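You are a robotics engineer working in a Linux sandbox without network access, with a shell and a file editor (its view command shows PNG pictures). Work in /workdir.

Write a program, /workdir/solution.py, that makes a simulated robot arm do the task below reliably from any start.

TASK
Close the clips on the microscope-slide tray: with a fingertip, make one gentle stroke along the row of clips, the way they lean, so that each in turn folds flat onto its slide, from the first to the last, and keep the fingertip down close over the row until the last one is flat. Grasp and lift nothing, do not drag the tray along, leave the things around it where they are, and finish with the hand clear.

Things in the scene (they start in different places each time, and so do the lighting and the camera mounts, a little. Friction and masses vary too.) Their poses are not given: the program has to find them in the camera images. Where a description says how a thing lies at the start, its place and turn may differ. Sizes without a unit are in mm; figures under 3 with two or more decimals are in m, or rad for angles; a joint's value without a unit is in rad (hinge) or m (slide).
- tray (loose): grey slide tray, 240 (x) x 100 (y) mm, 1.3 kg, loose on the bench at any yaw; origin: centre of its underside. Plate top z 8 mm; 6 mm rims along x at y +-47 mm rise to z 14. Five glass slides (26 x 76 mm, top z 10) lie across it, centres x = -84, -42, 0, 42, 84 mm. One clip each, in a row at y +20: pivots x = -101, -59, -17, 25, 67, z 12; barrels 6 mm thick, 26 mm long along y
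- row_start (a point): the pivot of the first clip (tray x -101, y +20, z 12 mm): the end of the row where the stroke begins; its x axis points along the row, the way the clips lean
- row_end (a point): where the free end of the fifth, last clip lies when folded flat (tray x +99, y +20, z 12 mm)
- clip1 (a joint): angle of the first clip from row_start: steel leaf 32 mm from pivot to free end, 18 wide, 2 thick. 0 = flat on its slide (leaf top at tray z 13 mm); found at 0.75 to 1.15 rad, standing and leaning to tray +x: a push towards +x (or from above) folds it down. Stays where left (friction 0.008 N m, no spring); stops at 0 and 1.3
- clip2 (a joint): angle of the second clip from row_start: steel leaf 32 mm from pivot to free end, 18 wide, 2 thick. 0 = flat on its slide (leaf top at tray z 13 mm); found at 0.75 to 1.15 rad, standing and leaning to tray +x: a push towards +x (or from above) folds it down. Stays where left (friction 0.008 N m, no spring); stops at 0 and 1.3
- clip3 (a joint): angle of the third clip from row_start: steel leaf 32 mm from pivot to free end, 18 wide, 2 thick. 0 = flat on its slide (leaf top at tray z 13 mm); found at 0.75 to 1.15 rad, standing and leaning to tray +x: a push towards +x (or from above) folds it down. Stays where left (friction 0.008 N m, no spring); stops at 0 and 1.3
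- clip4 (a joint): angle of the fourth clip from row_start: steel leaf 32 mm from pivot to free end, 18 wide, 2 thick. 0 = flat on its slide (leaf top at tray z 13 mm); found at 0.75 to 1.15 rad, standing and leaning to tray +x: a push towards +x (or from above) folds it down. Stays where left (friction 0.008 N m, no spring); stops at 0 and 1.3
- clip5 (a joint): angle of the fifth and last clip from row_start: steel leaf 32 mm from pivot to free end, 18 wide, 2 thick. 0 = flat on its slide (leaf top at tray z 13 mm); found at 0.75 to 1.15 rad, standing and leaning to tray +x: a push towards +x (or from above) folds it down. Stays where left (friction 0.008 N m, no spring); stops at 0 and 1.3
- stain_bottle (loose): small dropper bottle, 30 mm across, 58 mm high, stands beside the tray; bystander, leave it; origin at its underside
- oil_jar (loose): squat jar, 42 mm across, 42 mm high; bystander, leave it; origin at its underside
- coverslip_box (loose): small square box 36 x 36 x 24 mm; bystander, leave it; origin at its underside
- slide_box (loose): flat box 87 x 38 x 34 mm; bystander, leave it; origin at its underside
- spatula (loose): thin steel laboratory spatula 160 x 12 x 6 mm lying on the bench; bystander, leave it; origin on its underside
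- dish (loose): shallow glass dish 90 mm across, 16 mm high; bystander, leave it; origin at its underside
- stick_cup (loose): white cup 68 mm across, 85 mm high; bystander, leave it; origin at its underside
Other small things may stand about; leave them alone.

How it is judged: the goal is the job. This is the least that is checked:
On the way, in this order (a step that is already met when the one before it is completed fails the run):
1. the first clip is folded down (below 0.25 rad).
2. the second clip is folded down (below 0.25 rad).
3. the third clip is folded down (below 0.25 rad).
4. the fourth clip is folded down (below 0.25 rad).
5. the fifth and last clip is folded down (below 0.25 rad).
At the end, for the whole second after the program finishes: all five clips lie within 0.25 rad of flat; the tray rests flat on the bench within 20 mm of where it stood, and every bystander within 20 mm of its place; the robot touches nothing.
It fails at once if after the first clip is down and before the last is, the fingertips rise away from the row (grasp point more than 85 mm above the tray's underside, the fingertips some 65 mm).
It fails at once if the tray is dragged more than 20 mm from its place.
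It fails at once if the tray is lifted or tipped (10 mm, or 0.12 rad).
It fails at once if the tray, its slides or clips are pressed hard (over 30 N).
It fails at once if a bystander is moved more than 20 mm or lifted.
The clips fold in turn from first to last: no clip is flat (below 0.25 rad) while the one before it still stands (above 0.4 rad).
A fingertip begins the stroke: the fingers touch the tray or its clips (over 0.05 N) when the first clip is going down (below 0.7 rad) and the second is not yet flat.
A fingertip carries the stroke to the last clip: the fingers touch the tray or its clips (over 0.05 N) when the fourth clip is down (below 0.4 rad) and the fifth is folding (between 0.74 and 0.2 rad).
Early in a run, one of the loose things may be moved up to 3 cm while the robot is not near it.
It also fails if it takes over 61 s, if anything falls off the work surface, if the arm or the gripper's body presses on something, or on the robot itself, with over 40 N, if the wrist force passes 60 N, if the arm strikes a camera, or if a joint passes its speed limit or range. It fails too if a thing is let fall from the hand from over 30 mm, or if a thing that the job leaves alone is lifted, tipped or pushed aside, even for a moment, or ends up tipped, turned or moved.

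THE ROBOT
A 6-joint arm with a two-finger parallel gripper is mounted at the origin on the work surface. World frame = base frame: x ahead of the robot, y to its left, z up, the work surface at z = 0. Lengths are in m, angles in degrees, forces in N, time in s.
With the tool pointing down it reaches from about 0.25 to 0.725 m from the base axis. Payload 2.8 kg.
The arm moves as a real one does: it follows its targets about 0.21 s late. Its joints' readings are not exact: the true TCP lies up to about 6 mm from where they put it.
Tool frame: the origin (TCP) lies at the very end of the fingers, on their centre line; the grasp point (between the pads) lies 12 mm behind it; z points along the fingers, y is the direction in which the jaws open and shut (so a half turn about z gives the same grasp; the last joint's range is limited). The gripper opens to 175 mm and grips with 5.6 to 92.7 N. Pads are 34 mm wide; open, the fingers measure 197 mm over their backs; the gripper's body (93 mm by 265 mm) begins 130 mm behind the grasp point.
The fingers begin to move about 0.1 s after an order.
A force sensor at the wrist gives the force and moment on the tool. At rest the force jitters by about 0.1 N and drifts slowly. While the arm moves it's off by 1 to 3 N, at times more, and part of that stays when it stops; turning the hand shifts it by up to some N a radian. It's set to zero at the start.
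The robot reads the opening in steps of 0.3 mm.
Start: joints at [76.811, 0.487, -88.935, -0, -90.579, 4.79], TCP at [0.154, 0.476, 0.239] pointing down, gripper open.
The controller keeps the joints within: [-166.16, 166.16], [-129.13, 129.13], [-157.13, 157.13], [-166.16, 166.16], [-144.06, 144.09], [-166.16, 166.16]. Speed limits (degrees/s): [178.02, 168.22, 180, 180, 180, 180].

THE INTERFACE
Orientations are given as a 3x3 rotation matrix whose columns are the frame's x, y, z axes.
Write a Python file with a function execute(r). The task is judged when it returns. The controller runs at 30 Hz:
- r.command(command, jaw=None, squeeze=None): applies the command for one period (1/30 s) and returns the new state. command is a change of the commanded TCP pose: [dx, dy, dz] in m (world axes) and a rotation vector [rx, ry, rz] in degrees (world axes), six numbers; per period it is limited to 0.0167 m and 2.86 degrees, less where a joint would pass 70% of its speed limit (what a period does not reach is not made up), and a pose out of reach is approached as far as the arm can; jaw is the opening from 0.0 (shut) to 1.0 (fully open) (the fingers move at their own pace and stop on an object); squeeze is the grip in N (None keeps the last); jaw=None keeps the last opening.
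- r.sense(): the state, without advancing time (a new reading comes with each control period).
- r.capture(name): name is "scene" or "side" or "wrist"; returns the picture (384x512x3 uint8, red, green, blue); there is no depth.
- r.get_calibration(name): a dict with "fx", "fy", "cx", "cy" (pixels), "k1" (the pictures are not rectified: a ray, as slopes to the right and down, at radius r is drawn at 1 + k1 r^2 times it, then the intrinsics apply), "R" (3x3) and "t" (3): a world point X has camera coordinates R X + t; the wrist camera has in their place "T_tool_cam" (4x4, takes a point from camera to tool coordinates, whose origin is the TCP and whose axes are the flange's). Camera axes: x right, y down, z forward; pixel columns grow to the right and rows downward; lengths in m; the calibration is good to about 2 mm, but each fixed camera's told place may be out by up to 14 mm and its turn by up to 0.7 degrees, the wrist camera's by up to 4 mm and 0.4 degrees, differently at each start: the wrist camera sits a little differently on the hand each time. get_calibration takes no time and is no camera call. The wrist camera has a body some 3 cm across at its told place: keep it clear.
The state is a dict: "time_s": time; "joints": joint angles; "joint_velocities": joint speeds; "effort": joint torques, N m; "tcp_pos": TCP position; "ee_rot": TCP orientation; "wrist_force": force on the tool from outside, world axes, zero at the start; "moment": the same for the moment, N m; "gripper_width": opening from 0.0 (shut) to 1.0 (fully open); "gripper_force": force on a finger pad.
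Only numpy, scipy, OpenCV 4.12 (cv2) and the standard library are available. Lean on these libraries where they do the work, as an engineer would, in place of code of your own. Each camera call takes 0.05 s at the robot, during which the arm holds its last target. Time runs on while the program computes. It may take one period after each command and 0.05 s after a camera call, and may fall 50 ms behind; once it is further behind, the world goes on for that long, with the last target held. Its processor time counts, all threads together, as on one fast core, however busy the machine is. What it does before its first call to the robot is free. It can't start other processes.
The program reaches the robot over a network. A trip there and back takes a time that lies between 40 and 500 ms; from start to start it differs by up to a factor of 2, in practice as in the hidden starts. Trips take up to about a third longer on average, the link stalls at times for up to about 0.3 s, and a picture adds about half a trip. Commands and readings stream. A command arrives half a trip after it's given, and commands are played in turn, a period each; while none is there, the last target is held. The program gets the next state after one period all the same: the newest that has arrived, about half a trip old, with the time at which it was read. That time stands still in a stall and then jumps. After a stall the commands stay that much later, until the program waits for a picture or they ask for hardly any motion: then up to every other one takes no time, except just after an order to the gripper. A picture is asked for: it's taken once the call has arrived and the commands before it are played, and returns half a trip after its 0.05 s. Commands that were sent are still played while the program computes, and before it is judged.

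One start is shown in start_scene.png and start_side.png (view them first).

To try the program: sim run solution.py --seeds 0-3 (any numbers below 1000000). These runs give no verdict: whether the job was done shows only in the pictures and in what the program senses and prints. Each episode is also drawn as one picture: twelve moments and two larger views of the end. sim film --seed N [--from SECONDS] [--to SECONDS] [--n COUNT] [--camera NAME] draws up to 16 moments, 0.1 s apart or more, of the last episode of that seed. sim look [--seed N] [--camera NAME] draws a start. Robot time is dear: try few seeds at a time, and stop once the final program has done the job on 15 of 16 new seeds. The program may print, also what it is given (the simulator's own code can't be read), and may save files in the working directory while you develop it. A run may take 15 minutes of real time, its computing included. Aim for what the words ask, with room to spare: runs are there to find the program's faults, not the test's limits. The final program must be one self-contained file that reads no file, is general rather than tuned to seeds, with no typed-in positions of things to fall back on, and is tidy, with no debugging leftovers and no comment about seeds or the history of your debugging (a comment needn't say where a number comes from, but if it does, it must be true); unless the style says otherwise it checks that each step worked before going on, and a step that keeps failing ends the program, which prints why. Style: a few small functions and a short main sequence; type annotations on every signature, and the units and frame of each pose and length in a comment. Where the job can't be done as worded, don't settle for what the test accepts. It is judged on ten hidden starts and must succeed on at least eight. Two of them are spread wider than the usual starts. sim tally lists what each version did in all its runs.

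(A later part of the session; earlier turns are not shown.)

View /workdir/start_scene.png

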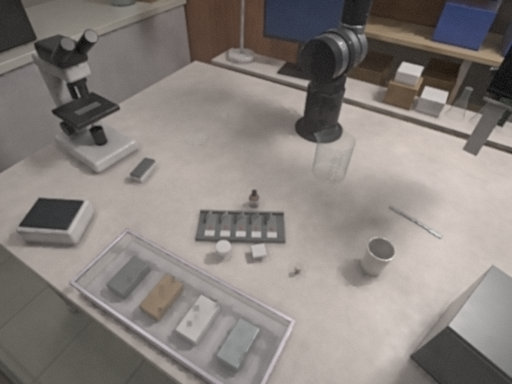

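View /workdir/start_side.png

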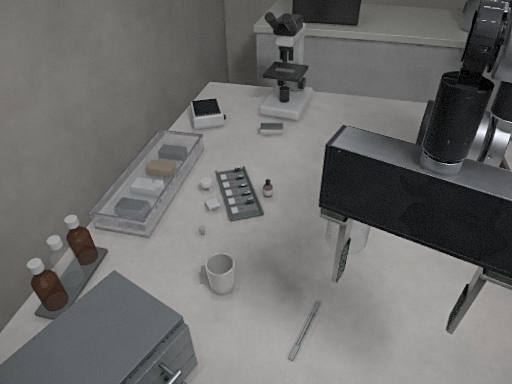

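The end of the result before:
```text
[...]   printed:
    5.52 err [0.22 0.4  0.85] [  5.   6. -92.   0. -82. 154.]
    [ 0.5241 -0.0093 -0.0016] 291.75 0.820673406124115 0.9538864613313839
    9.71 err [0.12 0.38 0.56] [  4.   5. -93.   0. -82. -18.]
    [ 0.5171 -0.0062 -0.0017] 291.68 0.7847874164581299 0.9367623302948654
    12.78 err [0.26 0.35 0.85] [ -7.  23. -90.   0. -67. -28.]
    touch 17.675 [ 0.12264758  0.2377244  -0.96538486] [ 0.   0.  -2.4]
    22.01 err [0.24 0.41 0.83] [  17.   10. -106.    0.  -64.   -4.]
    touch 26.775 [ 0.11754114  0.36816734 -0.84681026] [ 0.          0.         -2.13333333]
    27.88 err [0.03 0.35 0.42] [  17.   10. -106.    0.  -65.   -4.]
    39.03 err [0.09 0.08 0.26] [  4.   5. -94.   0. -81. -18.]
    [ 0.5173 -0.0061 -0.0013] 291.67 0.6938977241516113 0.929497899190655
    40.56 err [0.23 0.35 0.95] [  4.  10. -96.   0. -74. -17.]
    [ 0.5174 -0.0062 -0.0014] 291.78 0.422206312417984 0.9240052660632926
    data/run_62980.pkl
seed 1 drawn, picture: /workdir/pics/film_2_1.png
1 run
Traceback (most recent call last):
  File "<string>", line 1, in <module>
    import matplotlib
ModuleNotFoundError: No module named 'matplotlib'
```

```bash
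cd /workdir; cat > plot.py <<'E'
import pickle,sys,cv2,numpy as np
def plot(f,t0=None,t1=None,H=700):
    D=pickle.load(open(f'data/run_{f}.pkl','rb'));L=D['log']
    t=np.array([s['time_s'] for c,s in L]);P=np.array([s['tcp_pos'] for c,s in L]);F=np.array([s['wrist_force'] for c,s in L]);C=D['s0']['tcp_pos']+np.cumsum([c[:3] for c,s in L],0)
    low=t[P[:,2]<.03];t0=t0 or low[0]-.5;t1=t1 or low[-1]+.5
    d=P[P[:,2]<.03];ex=d[-1]-d[-100];ex[2]=0;ex/=np.linalg.norm(ex)
    im=np.full((H,1800,3),255,'u1');X=(t-t0)/(t1-t0)*1800
    yz=lambda z:H/2-(z-2)/24*H/2; yf=lambda f:H*.8-f*H/50
    for z in range(5,26,5):cv2.line(im,(0,int(yz(z))),(1800,int(yz(z))),(220,)*3);cv2.putText(im,f'{z}mm',(0,int(yz(z))),0,.4,0)
    for z in range(-8,13,4):cv2.line(im,(0,int(yf(z))),(1800,int(yf(z))),(220,)*3);cv2.putText(im,f'{z}N',(0,int(yf(z))),0,.4,0)
    for k in range(int(t0)+1,int(t1)+1):cv2.putText(im,str(k),(int((k-t0)/(t1-t0)*1800),H-3),0,.4,0)
    for y,c in((yz(P[:,2]*1e3),(0,0,0)),(yz(C[:,2]*1e3),(0,160,0)),(yf(F[:,2]),(255,0,0)),(yf(F@ex),(0,0,255))):cv2.polylines(im,[np.int32(np.c_[X,y])],False,c,1,cv2.LINE_AA)
    return im
if __name__=='__main__':
    cv2.imwrite('p.png',np.vstack([plot(f,H=800 if len(sys.argv)<3 else 400) for f in sys.argv[1:]]))
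E
python3 plot.py 62980; python3 -c "
import cv2,numpy as np,pickle
D=pickle.load(open('data/run_62980.pkl','rb'))
I=[cv2.resize(s[1][60:300,60:460,::-1],None,fx=2,fy=2,interpolation=2) for s in D['shots'][2:8]]
cv2.imwrite('m.png',np.vstack([np.hstack(I[i:i+2]) for i in (0,2,4)]))"
```

View /workdir/p.png

View /workdir/m.png

View /workdir/pics/film_2_1.png

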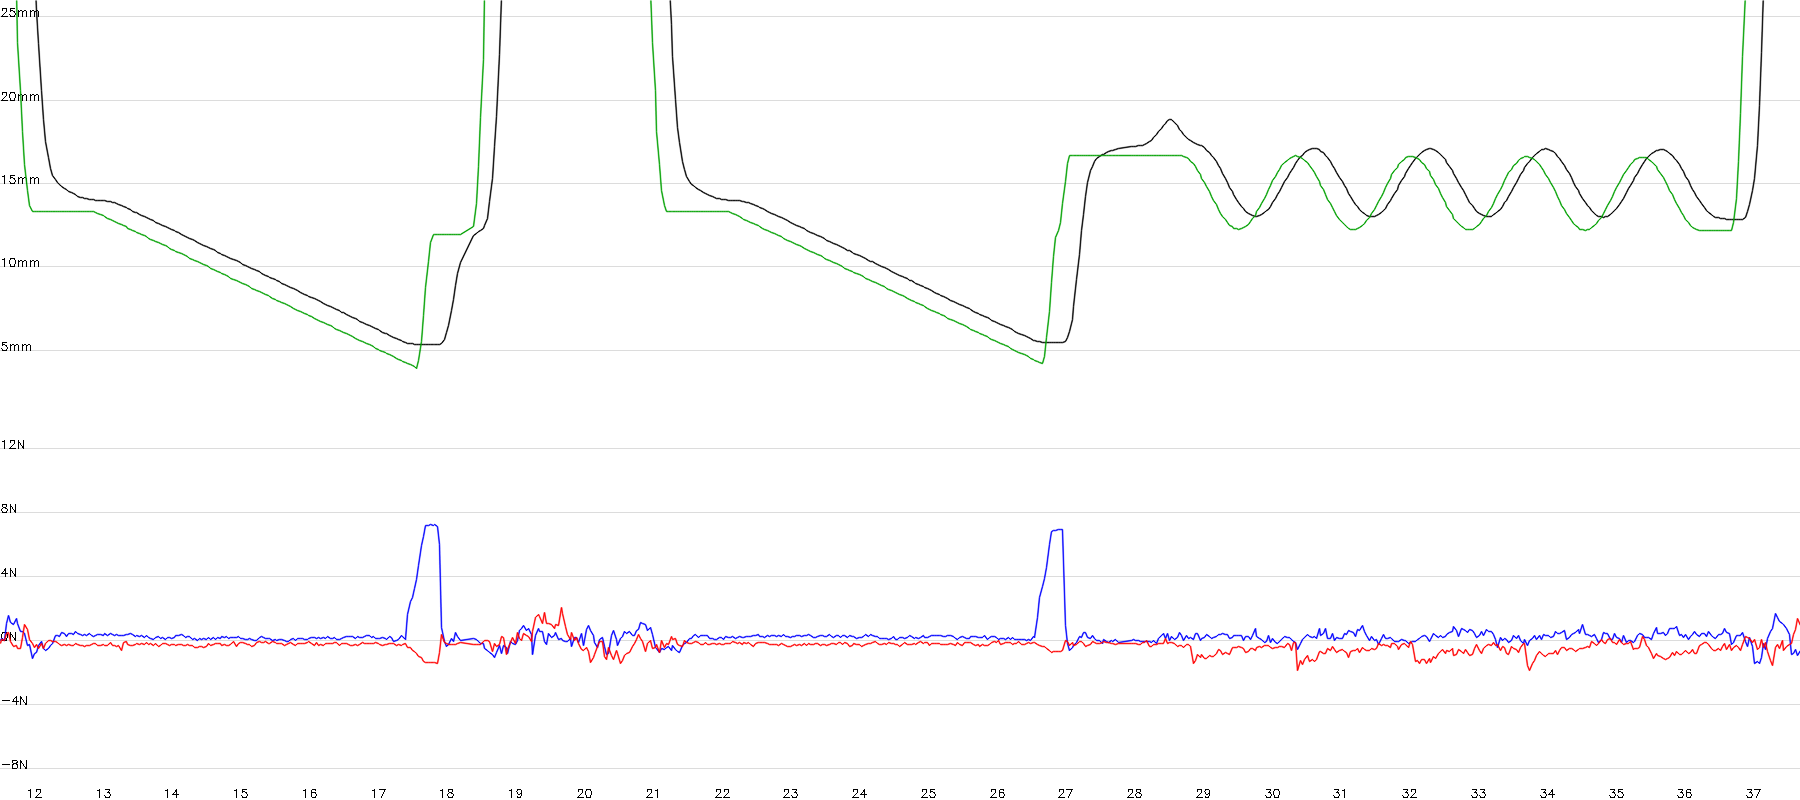

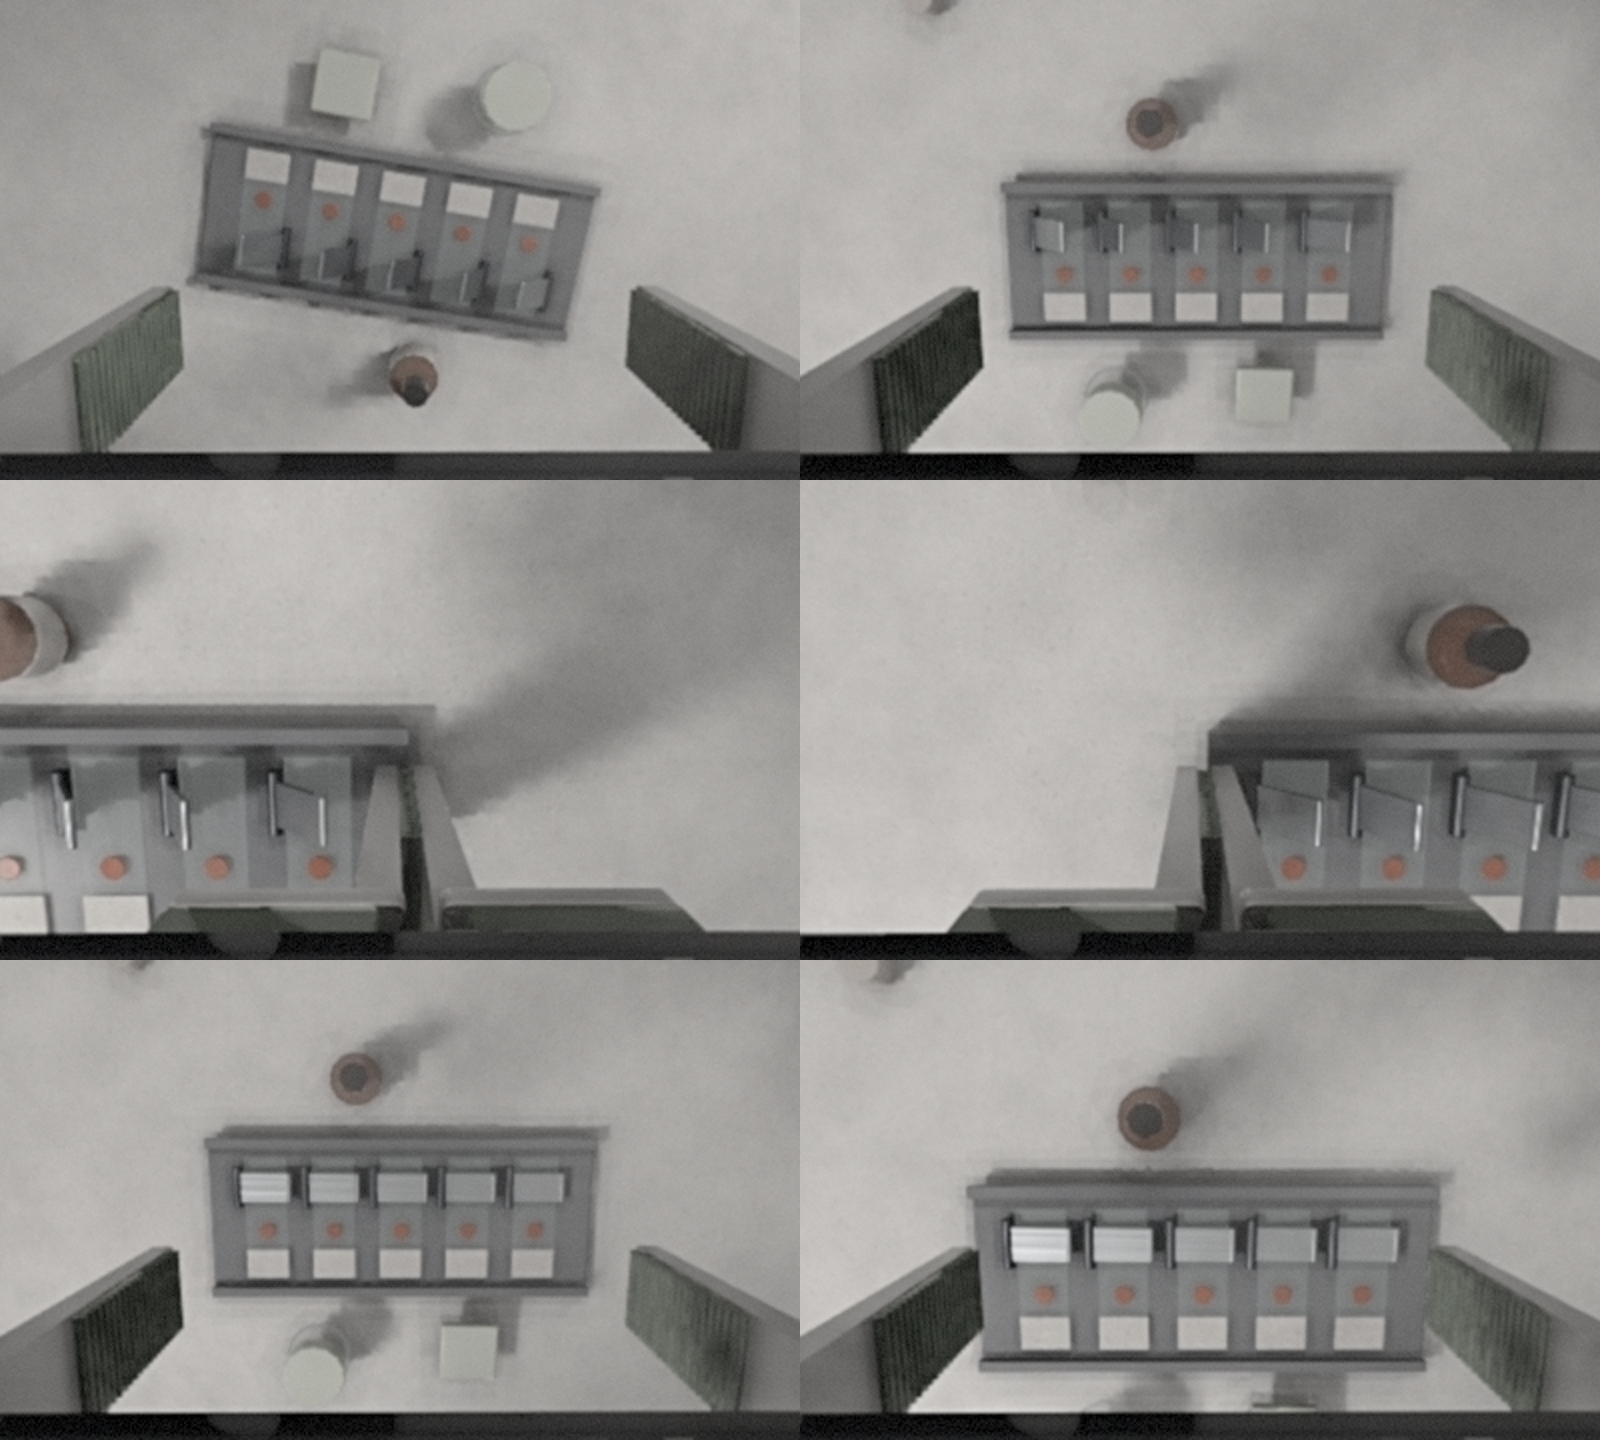

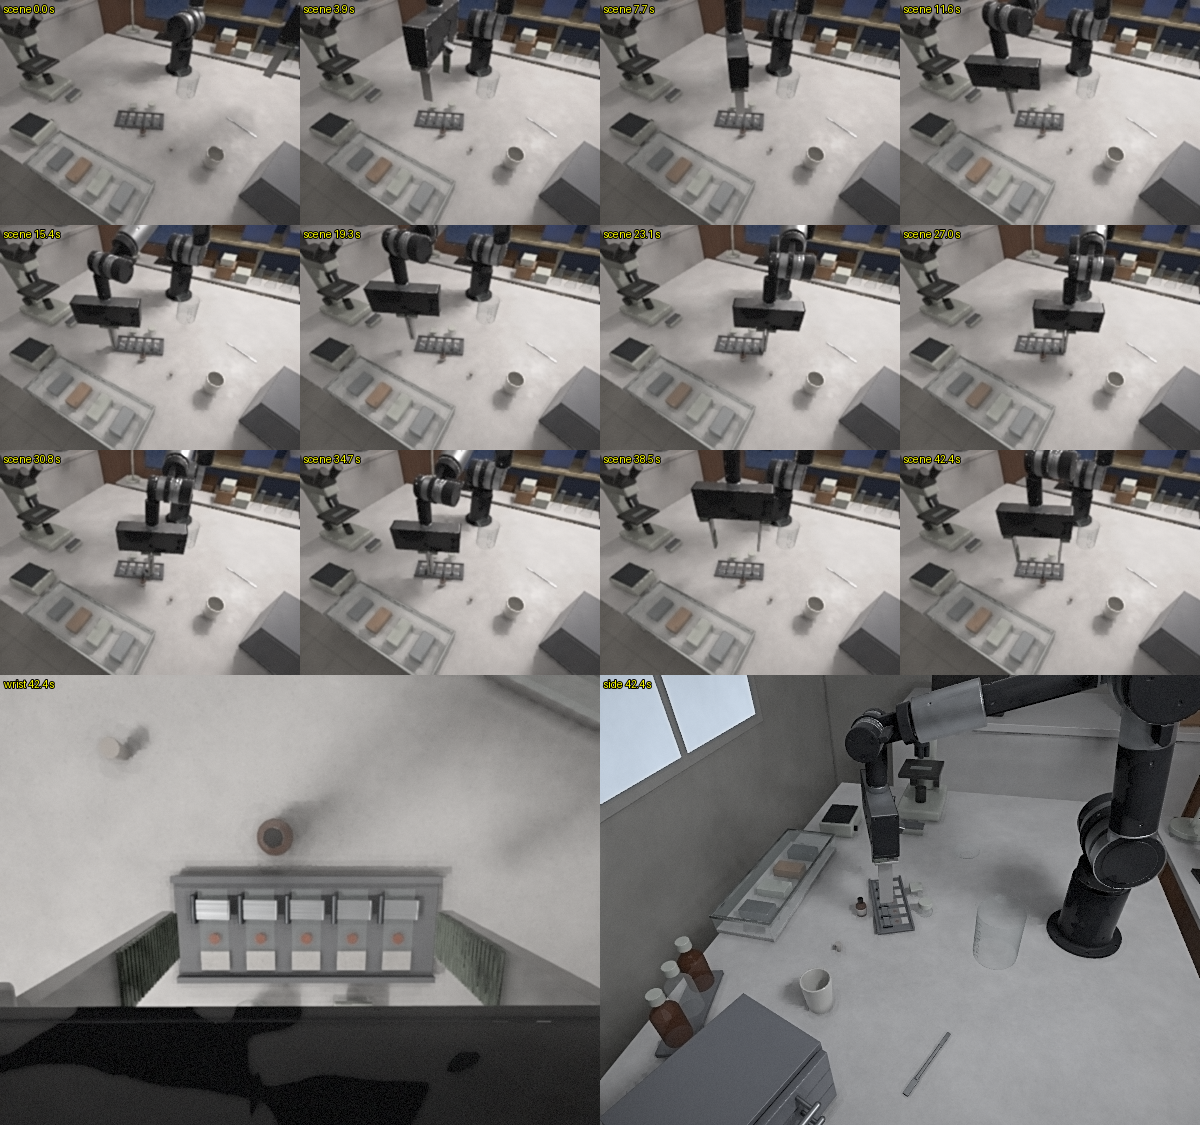

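```bash
cd /workdir; cat > t3.py <<'E'
import pickle,numpy as np
np.set_printoptions(precision=2,suppress=True,linewidth=200)
D=pickle.load(open('data/run_62980.pkl','rb'));L=D['log']
for c,s in L[::2]:
    if 27.5<s['time_s']<29.3:print(round(s['time_s'],2),np.array(c[:3])*1e3,s['tcp_pos']*1e3,s['joints'],s['effort'])
q=np.radians([s['joints'] for c,s in L]);P=np.array([s['tcp_pos'] for c,s in L])
A=np.c_[np.cos(q[:,1]),np.cos(q[:,1]-q[:,2]),np.ones(len(q))];print(np.linalg.lstsq(A,P[:,2]*1e3)[:2])
E
python3 t3.py
```

```text
27.57 [0. 0. 0.] [495.28 110.55  16.47] [  17.3     9.54 -105.83    0.01  -64.63   -4.45] [  6.63 -40.27  28.84  -1.88  -1.46   0.24]
27.64 [0. 0. 0.] [495.22 110.53  16.7 ] [  17.3     9.52 -105.82    0.01  -64.67   -4.45] [  6.63 -40.98  29.02  -1.89  -1.47   0.24]
27.7 [0. 0. 0.] [495.22 110.53  16.82] [  17.3     9.52 -105.81    0.01  -64.69   -4.45] [  6.61 -41.16  29.03  -1.91  -1.47   0.25]
27.77 [0. 0. 0.] [495.25 110.54  16.96] [  17.3     9.51 -105.8     0.01  -64.71   -4.45] [  6.61 -41.18  29.03  -1.94  -1.47   0.24]
27.84 [0. 0. 0.] [495.27 110.55  17.05] [  17.3     9.51 -105.79    0.01  -64.71   -4.45] [  6.6  -41.15  29.03  -1.96  -1.48   0.23]
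28.07 [0. 0. 0.] [495.33 110.56  17.21] [  17.3     9.5  -105.78    0.01  -64.73   -4.45] [  6.57 -41.16  29.06  -2.02  -1.48   0.23]
28.13 [ 0.31 -0.77 -0.  ] [495.34 110.57  17.24] [  17.3     9.49 -105.78    0.01  -64.73   -4.45] [  6.56 -41.17  29.06  -2.05  -1.47   0.23]
28.2 [ 0.31 -0.77 -0.  ] [495.35 110.57  17.25] [  17.3     9.49 -105.78    0.01  -64.73   -4.45] [  4.95 -40.8   29.21  -2.08  -1.48   0.17]
28.27 [ 0.31 -0.77 -0.  ] [495.41 110.59  17.31] [  17.3     9.49 -105.77    0.01  -64.73   -4.45] [ -1.48 -38.93  29.41  -2.09  -1.47  -0.24]
28.33 [ 0.31 -0.77 -0.  ] [495.64 110.64  17.5 ] [  17.3     9.49 -105.75    0.01  -64.73   -4.54] [ -9.8  -35.98  29.36  -2.12  -1.47  -0.32]
28.39 [ 0.31 -0.77 -0.  ] [496.04 110.25  17.74] [  17.24    9.49 -105.72    0.01  -64.74   -4.66] [-10.55 -32.6   29.24  -2.15  -1.48  -0.32]
28.47 [ 0.31 -0.77 -0.  ] [496.85 108.84  18.11] [  17.06    9.49 -105.67    0.01  -64.74   -4.85] [ -8.98 -27.19  29.18  -2.15  -1.48  -0.32]
28.53 [ 0.31 -0.77 -0.  ] [497.67 107.12  18.46] [  16.85    9.49 -105.63    0.01  -64.75   -5.02] [ -7.94 -21.38  29.18  -2.18  -1.46  -0.32]
28.59 [ 0.31 -0.77 -0.  ] [498.42 105.51  18.76] [  16.65    9.5  -105.58    0.01  -64.75   -5.19] [ -7.49 -17.04  29.09  -2.21  -1.46  -0.32]
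28.66 [ 0.31 -0.77 -0.  ] [499.14 103.67  18.81] [  16.43    9.54 -105.53    0.01  -64.76   -5.37] [ -7.32 -17.45  28.93  -2.23  -1.49  -0.32]
28.73 [ 0.31 -0.77 -0.  ] [499.69 101.61  18.45] [  16.19    9.63 -105.48    0.01  -64.76   -5.58] [ -7.27 -19.1   29.1   -2.24  -1.47  -0.32]
28.79 [ 0.31 -0.77 -0.  ] [500.05 100.06  18.09] [  16.01    9.7  -105.44    0.01  -64.77   -5.75] [ -7.3  -19.89  29.21  -2.26  -1.47  -0.33]
28.87 [ 0.31 -0.77 -0.06] [500.55  98.17  17.73] [  15.79    9.79 -105.38    0.01  -64.78   -5.96] [ -7.36 -20.19  29.25  -2.29  -1.48  -0.32]
28.93 [ 0.31 -0.77 -0.13] [501.01  96.74  17.55] [  15.62    9.86 -105.33    0.01  -64.78   -6.12] [ -7.42 -20.1   29.21  -2.3   -1.48  -0.32]
29.0 [ 0.31 -0.77 -0.18] [501.63  94.99  17.41] [  15.41    9.93 -105.27    0.01  -64.79   -6.33] [ -7.85 -19.78  29.13  -2.33  -1.44  -0.32]
29.07 [ 0.31 -0.77 -0.23] [502.22  93.46  17.29] [  15.23    9.99 -105.22    0.01  -64.79   -6.52] [ -7.97 -19.49  29.03  -2.36  -1.36  -0.32]
29.12 [ 0.31 -0.77 -0.26] [502.68  92.09  17.14] [  15.06   10.04 -105.17    0.01  -64.79   -6.69] [ -7.9  -19.35  28.95  -2.38  -1.2   -0.32]
29.2 [ 0.31 -0.77 -0.27] [503.21  90.29  16.86] [  14.85   10.12 -105.12    0.01  -64.79   -6.9 ] [ -7.82 -19.3   28.89  -2.4   -0.81  -0.32]
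29.26 [ 0.31 -0.77 -0.27] [503.55  88.87  16.55] [  14.69   10.19 -105.08    0.01  -64.79   -7.06] [ -7.77 -19.36  28.89  -2.42  -0.36  -0.32]
(array([ 351.24,  495.29, -117.71]), array([0.03]))
```

```bash
cd /workdir; cat > solution.py <<'E'
"""Fold the five clips of the slide tray flat with one stroke of the shut fingertips.

The fixed cameras find the tray, the wrist camera measures its pose, and a light touch on
each end of its plate gives its height. After the stroke the wrist camera checks the clips.

Units: m, rad, N and s, unless a name or comment says otherwise.
World frame: the robot's base, z up from the bench.
Tray frame: origin at the centre of its underside, x the way the clips lean, z up.
"""
from typing import Any, NamedTuple

import cv2
import numpy as np
from numpy.typing import ArrayLike
from scipy.spatial.transform import Rotation

# The tray (m, tray frame).
TRAY_SIZE = (0.240, 0.100)
PLATE_Z, SLIDE_Z, PIVOT_Z = 0.008, 0.010, 0.012
PITCH = 0.042
SLIDE_X = -0.084 + PITCH * np.arange(5)
PIVOT_X = -0.101 + PITCH * np.arange(5)
ROW_Y = 0.020
LEAF_LENGTH, LEAF_WIDTH, LEAF_THICKNESS = 0.032, 0.018, 0.002
LABEL_Y, LABEL_SIZE = -0.029, (0.026, 0.018)  # the white end of each slide

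# Places of the TCP (m, tray frame).
LOOK_Z = 0.160  # the whole tray shows between the open fingers
CLEAR_Z = 0.075  # above the standing clips
END_X = 0.121  # one fingertip is over the bare end of the plate
CREST_Z = 0.0195  # passing over a barrel
TROUGH_Z = 0.0148  # pressing a leaf down

PERIOD = 1 / 30  # s
REACH = 0.725  # m from the base axis
FIXED_CAMERA_ERROR = 0.020  # m on the bench
WRIST_CAMERA_ERROR = 0.012  # m on the bench
MAX_WRIST_TURN = 2.65  # rad, last joint
TOUCH_FORCE, YIELD_FORCE, STOP_FORCE = 2.5, 4.0, 15.0  # N
FLAT_ANGLE = 0.2  # rad


class Failure(Exception):
    """A step did not work; the message says why."""


class Pose(NamedTuple):
    """A level frame: its origin (m, world) and the heading of its x axis (rad, world)."""
    origin: np.ndarray
    yaw: float

    def at(self, points: ArrayLike) -> np.ndarray:
        """World coordinates (m) of points given in this frame (m)."""
        return self.origin + Rotation.from_euler("z", self.yaw).apply(points)


class View(NamedTuple):
    """A grey picture, its calibration, and the camera's pose (4x4, camera to world, m)."""
    grey: np.ndarray
    calibration: dict
    camera: np.ndarray

    def sample(self, frame: Pose, x: ArrayLike, y: ArrayLike, z: ArrayLike) -> np.ndarray:
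        """The brightness seen at a 2-D array of points (m, in the given frame)."""
        c = self.calibration
        points = np.stack(np.broadcast_arrays(x, y, z), axis=-1)
        rays = (frame.at(points.reshape(-1, 3)) - self.camera[:3, 3]) @ self.camera[:3, :3]
        slopes = rays[:, :2] / rays[:, 2:]
        slopes *= 1 + c["k1"] * np.sum(slopes**2, axis=1, keepdims=True)
        pixels = np.float32(slopes * (c["fx"], c["fy"]) + (c["cx"], c["cy"]))
        return cv2.remap(self.grey, pixels.reshape(*points.shape[:2], 2), None,
                         cv2.INTER_LINEAR, borderMode=cv2.BORDER_REPLICATE)


class Arm:
    """The arm, tool down, and its commanded TCP position (m, world) and yaw (rad, world)."""

    def __init__(self, r: Any) -> None:
        state = r.sense()
        self.r = r
        self.position = np.array(state["tcp_pos"])
        self.yaw = np.arctan2(state["ee_rot"][1][0], state["ee_rot"][0][0])

    def step(self, position: np.ndarray, turn: float = 0.0) -> dict:
        """Command a position (m, world) and a turn about world z (rad) for one period."""
        state = self.r.command([*(position - self.position), 0, 0, np.degrees(turn)])
        self.position, self.yaw = position, self.yaw + turn
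        return state

    def hold(self, seconds: float) -> list[dict]:
        """Keep the target, and return the states read meanwhile."""
        return [self.step(self.position) for _ in range(round(seconds / PERIOD))]

    def move(self, goal: np.ndarray, yaw: float | None = None, speed: float = 0.3) -> None:
        """Go straight to goal (m, world) and yaw (rad, world), at up to speed (m/s)."""
        turn_speed, acceleration = 1.4, 1.0  # rad/s, m/s^2
        shift, turn = goal - self.position, 0.0 if yaw is None else yaw - self.yaw
        distance = np.linalg.norm(shift)
        seconds = max(1.5 * distance / speed, 1.5 * abs(turn) / turn_speed,
                      np.sqrt(6 * distance / acceleration))
        t = np.linspace(0, 1, int(seconds / PERIOD) + 2)
        for share in np.diff(t * t * (3 - 2 * t)):
            self.step(self.position + share * shift, share * turn)

    def settle(self) -> np.ndarray:
        """Wait until the arm rests at its target; return the wrist force there (N, world)."""
        self.hold(0.5)
        for _ in range(10):
            states = self.hold(0.2)
            first, last = states[0]["tcp_pos"], states[-1]["tcp_pos"]
            if np.linalg.norm(last - first) < 0.0006 and np.linalg.norm(last - self.position) < 0.003:
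                return np.mean([state["wrist_force"] for state in states], axis=0)
        raise Failure("the arm did not come to rest at its target")

    def set_jaw(self, opening: float) -> None:
        """Bring the fingers to an opening from 0 (shut) to 1 (open)."""
        for _ in range(round(3.0 / PERIOD)):
            if abs(self.r.command([0] * 6, jaw=opening, squeeze=30)["gripper_width"] - opening) < 0.02:
                return
        raise Failure("the fingers did not reach their opening")


def take_view(r: Any, name: str) -> View:
    """Take a picture; for the wrist camera the arm must be at rest."""
    grey = np.float32(cv2.cvtColor(r.capture(name), cv2.COLOR_RGB2GRAY))
    calibration, state, frame = r.get_calibration(name), r.sense(), np.eye(4)
    if name == "wrist":
        frame[:3] = np.c_[state["ee_rot"], state["tcp_pos"]]
        return View(grey, calibration, frame @ calibration["T_tool_cam"])
    frame[:3] = np.c_[calibration["R"], calibration["t"]]
    return View(grey, calibration, np.linalg.inv(frame))


def grid(half_x: float, half_y: float, step: float) -> tuple[np.ndarray, ...]:
    """The x and y of a raster centred on zero, x along its rows (all in m)."""
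    nx, ny = round(half_x / step), round(half_y / step)
    return np.meshgrid(np.arange(-nx, nx + 1) * step, np.arange(-ny, ny + 1) * step)


def tray_pattern(x: np.ndarray, y: np.ndarray, blur: float) -> np.ndarray:
    """Dark tray, light labels and light bench at x, y (m, tray frame); edges are blur (m) wide."""
    def box(dx: np.ndarray, dy: np.ndarray, size: tuple[float, float]) -> np.ndarray:
        inside = np.minimum(size[0] / 2 - abs(dx), size[1] / 2 - abs(dy))
        return np.clip(0.5 + inside / blur, 0, 1)

    labels = sum(box(x - centre, y - LABEL_Y, LABEL_SIZE) for centre in SLIDE_X)
    return np.float32(1 - box(x, y, TRAY_SIZE) + labels)


def search_tray(views: list[View], centre: np.ndarray, radius: float, step: float,
                slack: float = 0.0) -> tuple[Pose, float]:
    """The rough tray pose (world) that fits the views best, and its mean correlation.

    Searches within radius (m) of centre (m, world) in steps of step (m).
    Each view may be out by slack (m).
    """
    half_x, half_y = np.array(TRAY_SIZE) / 2 + 0.020  # the tray with a margin of bench
    pattern = tray_pattern(*grid(half_x, half_y, step), blur=2 * step)
    x, y = grid(radius + half_x, radius + half_x, step)
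    origin, n, cells = np.r_[centre[:2], 0.0], len(x), round(slack / step)
    benches = [view.sample(Pose(origin, 0.0), x, y, SLIDE_Z) for view in views]
    inner = tuple(slice(size // 2, -(size // 2)) for size in pattern.shape)
    x, y = x[inner], y[inner]
    allowed = np.uint8(np.hypot(x, y) <= radius)
    matches = []
    for yaw in np.radians(np.arange(0, 360, 6)):
        turn = cv2.getRotationMatrix2D((n // 2, n // 2), np.degrees(yaw), 1)
        mean = 0
        for bench in benches:
            turned = cv2.warpAffine(bench, turn, (n, n), borderMode=cv2.BORDER_REPLICATE)
            scores = cv2.matchTemplate(turned, pattern, cv2.TM_CCOEFF_NORMED)
            mean += cv2.dilate(scores, np.ones((2 * cells + 1, 2 * cells + 1))) / len(views)
        _, score, _, (col, row) = cv2.minMaxLoc(cv2.blur(mean, (cells + 1, cells + 1)), allowed)
        matches.append((Pose(Pose(origin, yaw).at([x[row, col], y[row, col], 0]), yaw), score))
    return max(matches, key=lambda match: match[1])


def fit_labels(view: View, tray: Pose) -> tuple[Pose, float]:
    """The tray pose (world) refined on the five labels, and their correlation.

    The apparent spacing of the labels gives their distance, and so the tray's height.
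    """
    step = 0.001  # m
    x, y = grid(0.110, 0.014, step)  # the strip of labels, about its centre
    for blur in (0.010, 0.004, 0.003):
        picture = view.sample(tray, *grid(0.130, 0.070, step), SLIDE_Z)
        middle = (np.array(picture.shape[::-1]) - 1) / 2
        corner = middle + np.array([x[0, 0], y[0, 0] + LABEL_Y]) / step
        try:
            score, warp = cv2.findTransformECC(tray_pattern(x, y + LABEL_Y, blur), picture,
                                               np.float32(np.c_[np.eye(2), corner]), cv2.MOTION_AFFINE)
        except cv2.error:
            return tray, 0.0
        seen = tray.at([*(warp @ (x.shape[1] // 2, x.shape[0] // 2, 1) - middle) * step, SLIDE_Z])
        eye, scale = view.camera[:3, 3], np.hypot(*warp[:, 0])
        labels = Pose(eye + (seen - eye) / scale, tray.yaw + np.arctan2(warp[1, 0], warp[0, 0]))
        tray = Pose(labels.at([0, -LABEL_Y, -SLIDE_Z]), labels.yaw)
    return tray, score


def clip_angle(view: View, tray: Pose, pivot_x: float) -> float:
    """The angle (rad) at which the leaf hinged at pivot_x (m, tray frame) best fits the edges seen."""
    angles = np.arange(0, 1.3, 0.02)[:, None]
    cos, sin = np.cos(angles), np.sin(angles)

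    def brightness(along: ArrayLike, across: ArrayLike) -> np.ndarray:
        """One row per angle, at points on the leaf's top face (m from the pivot's middle)."""
        return view.sample(tray, pivot_x + along * cos - LEAF_THICKNESS / 2 * sin, ROW_Y + across,
                           PIVOT_Z + along * sin + LEAF_THICKNESS / 2 * cos)

    gap = 0.0007  # m to either side of an edge
    side, end = np.linspace(0.4, 0.95, 16) * LEAF_LENGTH, np.linspace(-0.45, 0.45, 16) * LEAF_WIDTH
    edges = [brightness(side, y - gap) - brightness(side, y + gap) for y in (-LEAF_WIDTH / 2, LEAF_WIDTH / 2)]
    edges.append(brightness(LEAF_LENGTH - gap, end) - brightness(LEAF_LENGTH + gap, end))
    return float(angles[np.argmax(np.sqrt(abs(np.mean(edges, axis=2))).sum(axis=0)), 0])


def look(arm: Arm, spot: np.ndarray, yaw: float) -> tuple[Pose, View]:
    """The tray pose (world) seen with the hand above spot (m, world) at yaw (rad, world)."""
    for shift in ((0, 0), (-0.02, 0.02), (-0.02, -0.02)):  # m, world: other viewpoints against glare
        arm.move(np.r_[spot[:2] + shift, LOOK_Z], yaw)
        arm.settle()
        view = take_view(arm.r, "wrist")
        rough, _ = search_tray([view], spot, radius=0.09, step=0.003)
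        fits = [fit_labels(view, Pose(rough.origin, rough.yaw + flip)) for flip in (0, np.pi)]
        tray, score = max(fits, key=lambda fit: fit[1])
        if score > 0.8 and abs(tray.origin[2]) < 0.015:
            return tray, view
    raise Failure("the wrist camera cannot make out the tray")


def hand_yaws(tray: Pose) -> tuple[float, float]:
    """Hand yaws (rad, world): jaws along the row, and as near opposite as the last joint allows."""
    bearing = np.arctan2(tray.origin[1], tray.origin[0])
    turn = (tray.yaw - bearing) % np.pi - np.pi / 2
    opposite = np.clip(turn - np.copysign(np.pi, turn), -MAX_WRIST_TURN, MAX_WRIST_TURN)
    return bearing + turn, bearing + opposite


def locate_tray(arm: Arm) -> Pose:
    """The tray pose (world). Looking from opposite sides cancels the wrist camera's mounting error."""
    views = [take_view(arm.r, name) for name in ("scene", "side")]
    rough, score = search_tray(views, np.zeros(3), REACH, step=0.005, slack=FIXED_CAMERA_ERROR)
    if score < 0.35:
        raise Failure("the fixed cameras show no tray within reach")
    yaw, opposite = hand_yaws(rough)
    arm.move(np.r_[rough.origin[:2], arm.position[2]], yaw, speed=0.4)
    before, _ = look(arm, rough.origin, yaw)
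    for _ in range(2):
        turned, _ = look(arm, before.origin, opposite)
        after, _ = look(arm, before.origin, yaw)
        unmoved = np.linalg.norm((after.origin - before.origin)[:2]) < 0.004
        if unmoved and np.linalg.norm(after.origin - turned.origin) < 2 * WRIST_CAMERA_ERROR:
            return Pose((after.origin + turned.origin) / 2, after.yaw)
        before = after
    raise Failure("the wrist pictures keep disagreeing about the tray's place")


def touch_plate(arm: Arm, tray: Pose, x: float, expected: float, doubt: float) -> float:
    """Touch the plate at x (m, tray frame); return the correction (m) to commanded heights there.

    The correction is sought within doubt (m) of expected (m).
    """
    speed, lag = 0.002, 0.21  # m/s, s
    plate = tray.at([x, ROW_Y, PLATE_Z])
    arm.move(np.r_[arm.position[:2], max(arm.position[2], tray.origin[2] + CLEAR_Z)])
    arm.move(tray.at([x, ROW_Y, CLEAR_Z]), arm.yaw + (tray.yaw - arm.yaw) % np.pi - np.pi / 2)
    arm.move(plate + [0, 0, expected + doubt], speed=0.12)
    rest = arm.settle()
    state = arm.r.sense()
    reading_offset = state["tcp_pos"][2] - arm.position[2]
    fresh = True
    while arm.position[2] > plate[2] + expected - doubt - speed * lag:
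        previous, state = state, arm.step(arm.position - [0, 0, speed * PERIOD if fresh else 0])
        fresh = state["time_s"] > previous["time_s"]  # go no lower while the link stalls
        if state["wrist_force"][2] - rest[2] > TOUCH_FORCE:
            arm.move(arm.position + [0, 0, 0.008])
            return state["tcp_pos"][2] - reading_offset - plate[2]
    raise Failure("the fingertip did not meet the tray's plate")


def stroke(arm: Arm, tray: Pose, corrections: tuple[float, float]) -> None:
    """Stroke once along the row, riding over each barrel and dipping onto each leaf.

    corrections (m) are added to the commanded heights at the tray's first and last end.
    """
    speed = 0.025  # m/s
    x = np.arange(-END_X, PIVOT_X[-1] + LEAF_LENGTH, speed * PERIOD)
    phase = 2 * np.pi * np.clip((x - PIVOT_X[0]) / PITCH, 0, len(PIVOT_X) - 0.5)
    z = np.interp(np.cos(phase), (-1, 1), (TROUGH_Z, CREST_Z)) + np.interp(x, (-END_X, END_X), corrections)
    path = tray.at(np.c_[x, np.full_like(x, ROW_Y), z])
    arm.move(path[0])
    rest = arm.settle()
    lift = 0.0  # m, by which the fingertip gives way to resistance
    for point in path:
        force = np.linalg.norm(arm.step(point + [0, 0, lift])["wrist_force"] - rest)
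        if force > STOP_FORCE:
            raise Failure(f"the stroke met a force of {force:.0f} N")
        lift = np.clip(lift + (0.0002 if force > YIELD_FORCE else -0.00005), 0, 0.003)


def check_clips(arm: Arm, tray: Pose) -> list[float]:
    """The clips' angles (rad), seen at a slant so that a raised leaf shows; all must be flat."""
    spot = Pose(tray.at([0, ROW_Y, 0]), arm.yaw).at([0.045, 0, 0])  # m towards the camera's side
    seen, view = look(arm, spot, arm.yaw)
    angles = [round(clip_angle(view, seen, pivot_x), 2) for pivot_x in PIVOT_X]
    if max(angles) > FLAT_ANGLE:
        raise Failure(f"not every clip looks flat after the stroke: {angles} rad")
    return angles


def execute(r: Any) -> None:
    """Close the clips and leave the hand clear above the tray."""
    cv2.setNumThreads(1)
    arm = Arm(r)
    try:
        tray = locate_tray(arm)
        arm.set_jaw(0.0)
        last = touch_plate(arm, tray, END_X, expected=0.0, doubt=0.008)
        first = touch_plate(arm, tray, -END_X, expected=last, doubt=0.005)
        stroke(arm, tray, (first, last))
        arm.move(np.r_[arm.position[:2], LOOK_Z])
        arm.set_jaw(1.0)
        print(f"All five clips are flat: {check_clips(arm, tray)} rad")
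    except Failure as failure:
        print(f"Stopped: {failure}")
        arm.move(np.r_[arm.position[:2], max(arm.position[2], LOOK_Z)])
        arm.hold(0.5)
E
cat > t4.py <<'E'
from solution import *
import pickle,sys
for f in sys.argv[1:]:
  D=pickle.load(open(f'data/run_{f}.pkl','rb'));print(f)
  for n,im,s in D['shots']:
    if n!='wrist' or s['tcp_pos'][2]<.08: continue
    F=np.eye(4);F[:3]=np.c_[s['ee_rot'],s['tcp_pos']];c=D['cal'][n]
    v=View(cv2.cvtColor(im,cv2.COLOR_RGB2GRAY).astype('f4'),c,F@c['T_tool_cam'])
    p,sc=search_tray([v],s['tcp_pos'],.09,.003);fits=[fit_labels(v,Pose(p.origin,p.yaw+k)) for k in(0,np.pi)];t,_=max(fits,key=lambda a:a[1])
    print(' ',round(s['time_s'],1),round(sc,2),[round(a[1],2) for a in fits],(t.origin*1e3).round(1),(np.degrees(t.yaw)%360).round(1),[round(clip_angle(v,t,x),2) for x in PIVOT_X])
E
python3 t4.py 62980
```

```text
62980
  5.7 0.82 [0.95, 0.64] [524.1  -9.3  -1.6] 291.7 [0.74, 1.08, 1.02, 0.98, 0.56]
  9.9 0.79 [0.94, 0.0] [517.1  -6.2  -1.7] 291.7 [0.74, 1.1, 1.04, 1.06, 0.72]
  39.2 0.69 [0.93, 0.85] [517.3  -6.1  -1.3] 291.7 [0.02, 0.02, 0.08, 0.12, 0.18]
  40.7 0.42 [0.92, 0.82] [517.4  -6.2  -1.4] 291.8 [0.06, 0.06, 0.08, 0.14, 0.18]
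```

```bash
cd /workdir; cat > t5.py <<'E'
from solution import *
import pickle,sys
def views(f):
  D=pickle.load(open(f'data/run_{f}.pkl','rb'))
  for n,im,s in D['shots']:
    if n!='wrist' or s['tcp_pos'][2]<.08: continue
    F=np.eye(4);F[:3]=np.c_[s['ee_rot'],s['tcp_pos']];c=D['cal'][n]
    v=View(cv2.cvtColor(im,cv2.COLOR_RGB2GRAY).astype('f4'),c,F@c['T_tool_cam'])
    p,sc=search_tray([v],s['tcp_pos'],.09,.003);fits=[fit_labels(v,Pose(p.origin,p.yaw+k)) for k in(0,np.pi)];t,_=max(fits,key=lambda a:a[1])
    yield v,t
def strip(v,t):
    st=.00013;x,y=grid(.115,.022,st);im=v.sample(t,x,y+ROW_Y,.013);im=cv2.cvtColor(cv2.normalize(im,None,0,255,cv2.NORM_MINMAX).astype('u1'),8)
    for px in PIVOT_X:
        for dy in(-.009,.009):cv2.circle(im,(int((px+.032+.115)/st),int((.022+dy)/st)),2,(0,0,255),-1)
    return im
if __name__=='__main__':
  I=[strip(*a) for a in views(sys.argv[1])] if len(sys.argv)==2 else [strip(*list(views(f))[-1]) for f in sys.argv[1:]]
  cv2.imwrite('m.png',np.vstack(I))
E
python3 t5.py 62980
```

View /workdir/m.png

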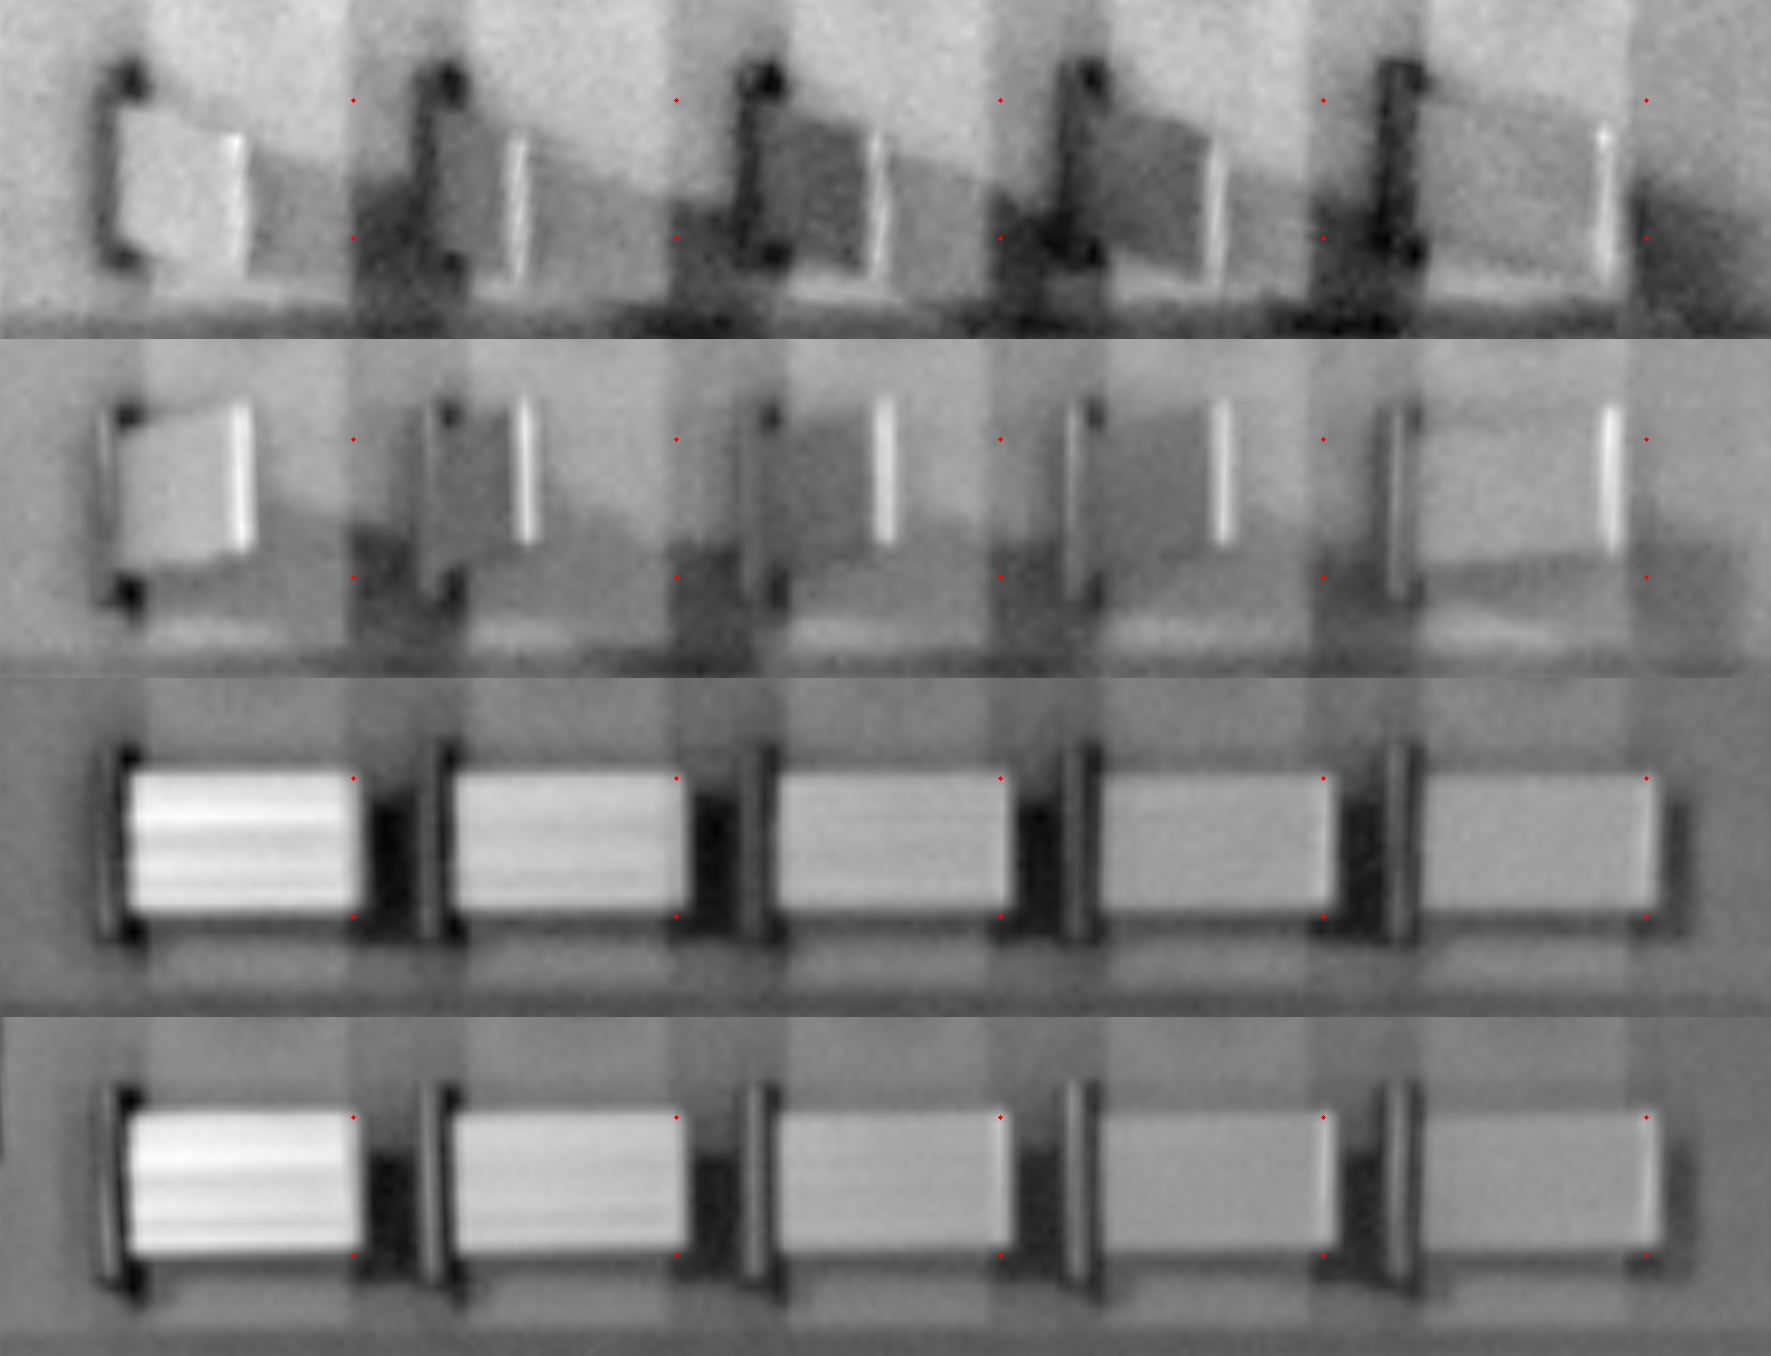

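```bash
cd /workdir; python3 - <<'E'
s=open('solution.py').read()
def rep(a,b):
    global s
    assert s.count(a)==1,a
    s=s.replace(a,b)
rep("LABEL_Y, LABEL_SIZE =","LEAF_EDGE = 0.0333  # from the pivot to the outside of the leaf's rounded end\nLABEL_Y, LABEL_SIZE =")
rep("brightness(LEAF_LENGTH - gap, end) - brightness(LEAF_LENGTH + gap, end)","brightness(LEAF_EDGE - gap, end) - brightness(LEAF_EDGE + gap, end)")
rep('''yaw: float) -> tuple[Pose, View]:
    """The tray pose (world) seen with the hand above spot (m, world) at yaw (rad, world)."""''','''yaw: float, known: Pose | None = None) -> tuple[Pose, View]:
    """The tray pose (world) seen with the hand above spot (m, world) at yaw (rad, world).

    A known pose (world) is only refined, not searched for.
    """''')
rep('''        rough, _ = search_tray([view], spot, radius=0.09, step=0.003)
        fits = [fit_labels(view, Pose(rough.origin, rough.yaw + flip)) for flip in (0, np.pi)]
''','''        rough = known or search_tray([view], spot, radius=0.09, step=0.003)[0]
        flips = (0,) if known else (0, np.pi)
        fits = [fit_labels(view, Pose(rough.origin, rough.yaw + flip)) for flip in flips]
''')
rep('''    for _ in range(2):
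''','''    yaw += (before.yaw - yaw) % np.pi - np.pi / 2  # square the hand to the row
    for _ in range(2):
''')
rep('''        if unmoved and np''','''        same_way = all(np.cos(pose.yaw - after.yaw) > np.cos(0.03) for pose in (before, turned))
        if unmoved and same_way and np''')
rep(", arm.yaw + (tray.yaw - arm.yaw) % np.pi - np.pi / 2)",")")
open('solution.py','w').write(s)
E
cat solution.py rec.txt > dev.py; for s in 31 20 11; do sim run dev.py --seeds $s; done
```

```text
seed 31: ran (44.23 s, 0.56 s of it while the program computed)
  peaks (forces smoothed over 0.04 s; joint_speed as a share of its limit): {'wrist_N': 7.43, 'joint_speed': 0.44}
  printed:
    All five clips are flat: [0.0, 0.0, 0.0, 0.0, 0.0] rad
    data/run_62983.pkl
seed 31 drawn, picture: /workdir/pics/film_3_31.png
1 run
seed 20: ran (43.63 s, 0.58 s of it while the program computed)
  peaks (forces smoothed over 0.04 s; joint_speed as a share of its limit): {'wrist_N': 6.34, 'joint_speed': 0.44}
  printed:
    All five clips are flat: [0.02, 0.0, 0.0, 0.0, 0.0] rad
    data/run_02542.pkl
seed 20 drawn, picture: /workdir/pics/film_4_20.png
1 run
seed 11: ran (42.71 s, 0.48 s of it while the program computed)
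  peaks (forces smoothed over 0.04 s; joint_speed as a share of its limit): {'wrist_N': 7.5, 'joint_speed': 0.44}
  printed:
    All five clips are flat: [0.0, 0.0, 0.0, 0.0, 0.0] rad
    data/run_19843.pkl
seed 11 drawn, picture: /workdir/pics/film_5_11.png
1 run
```

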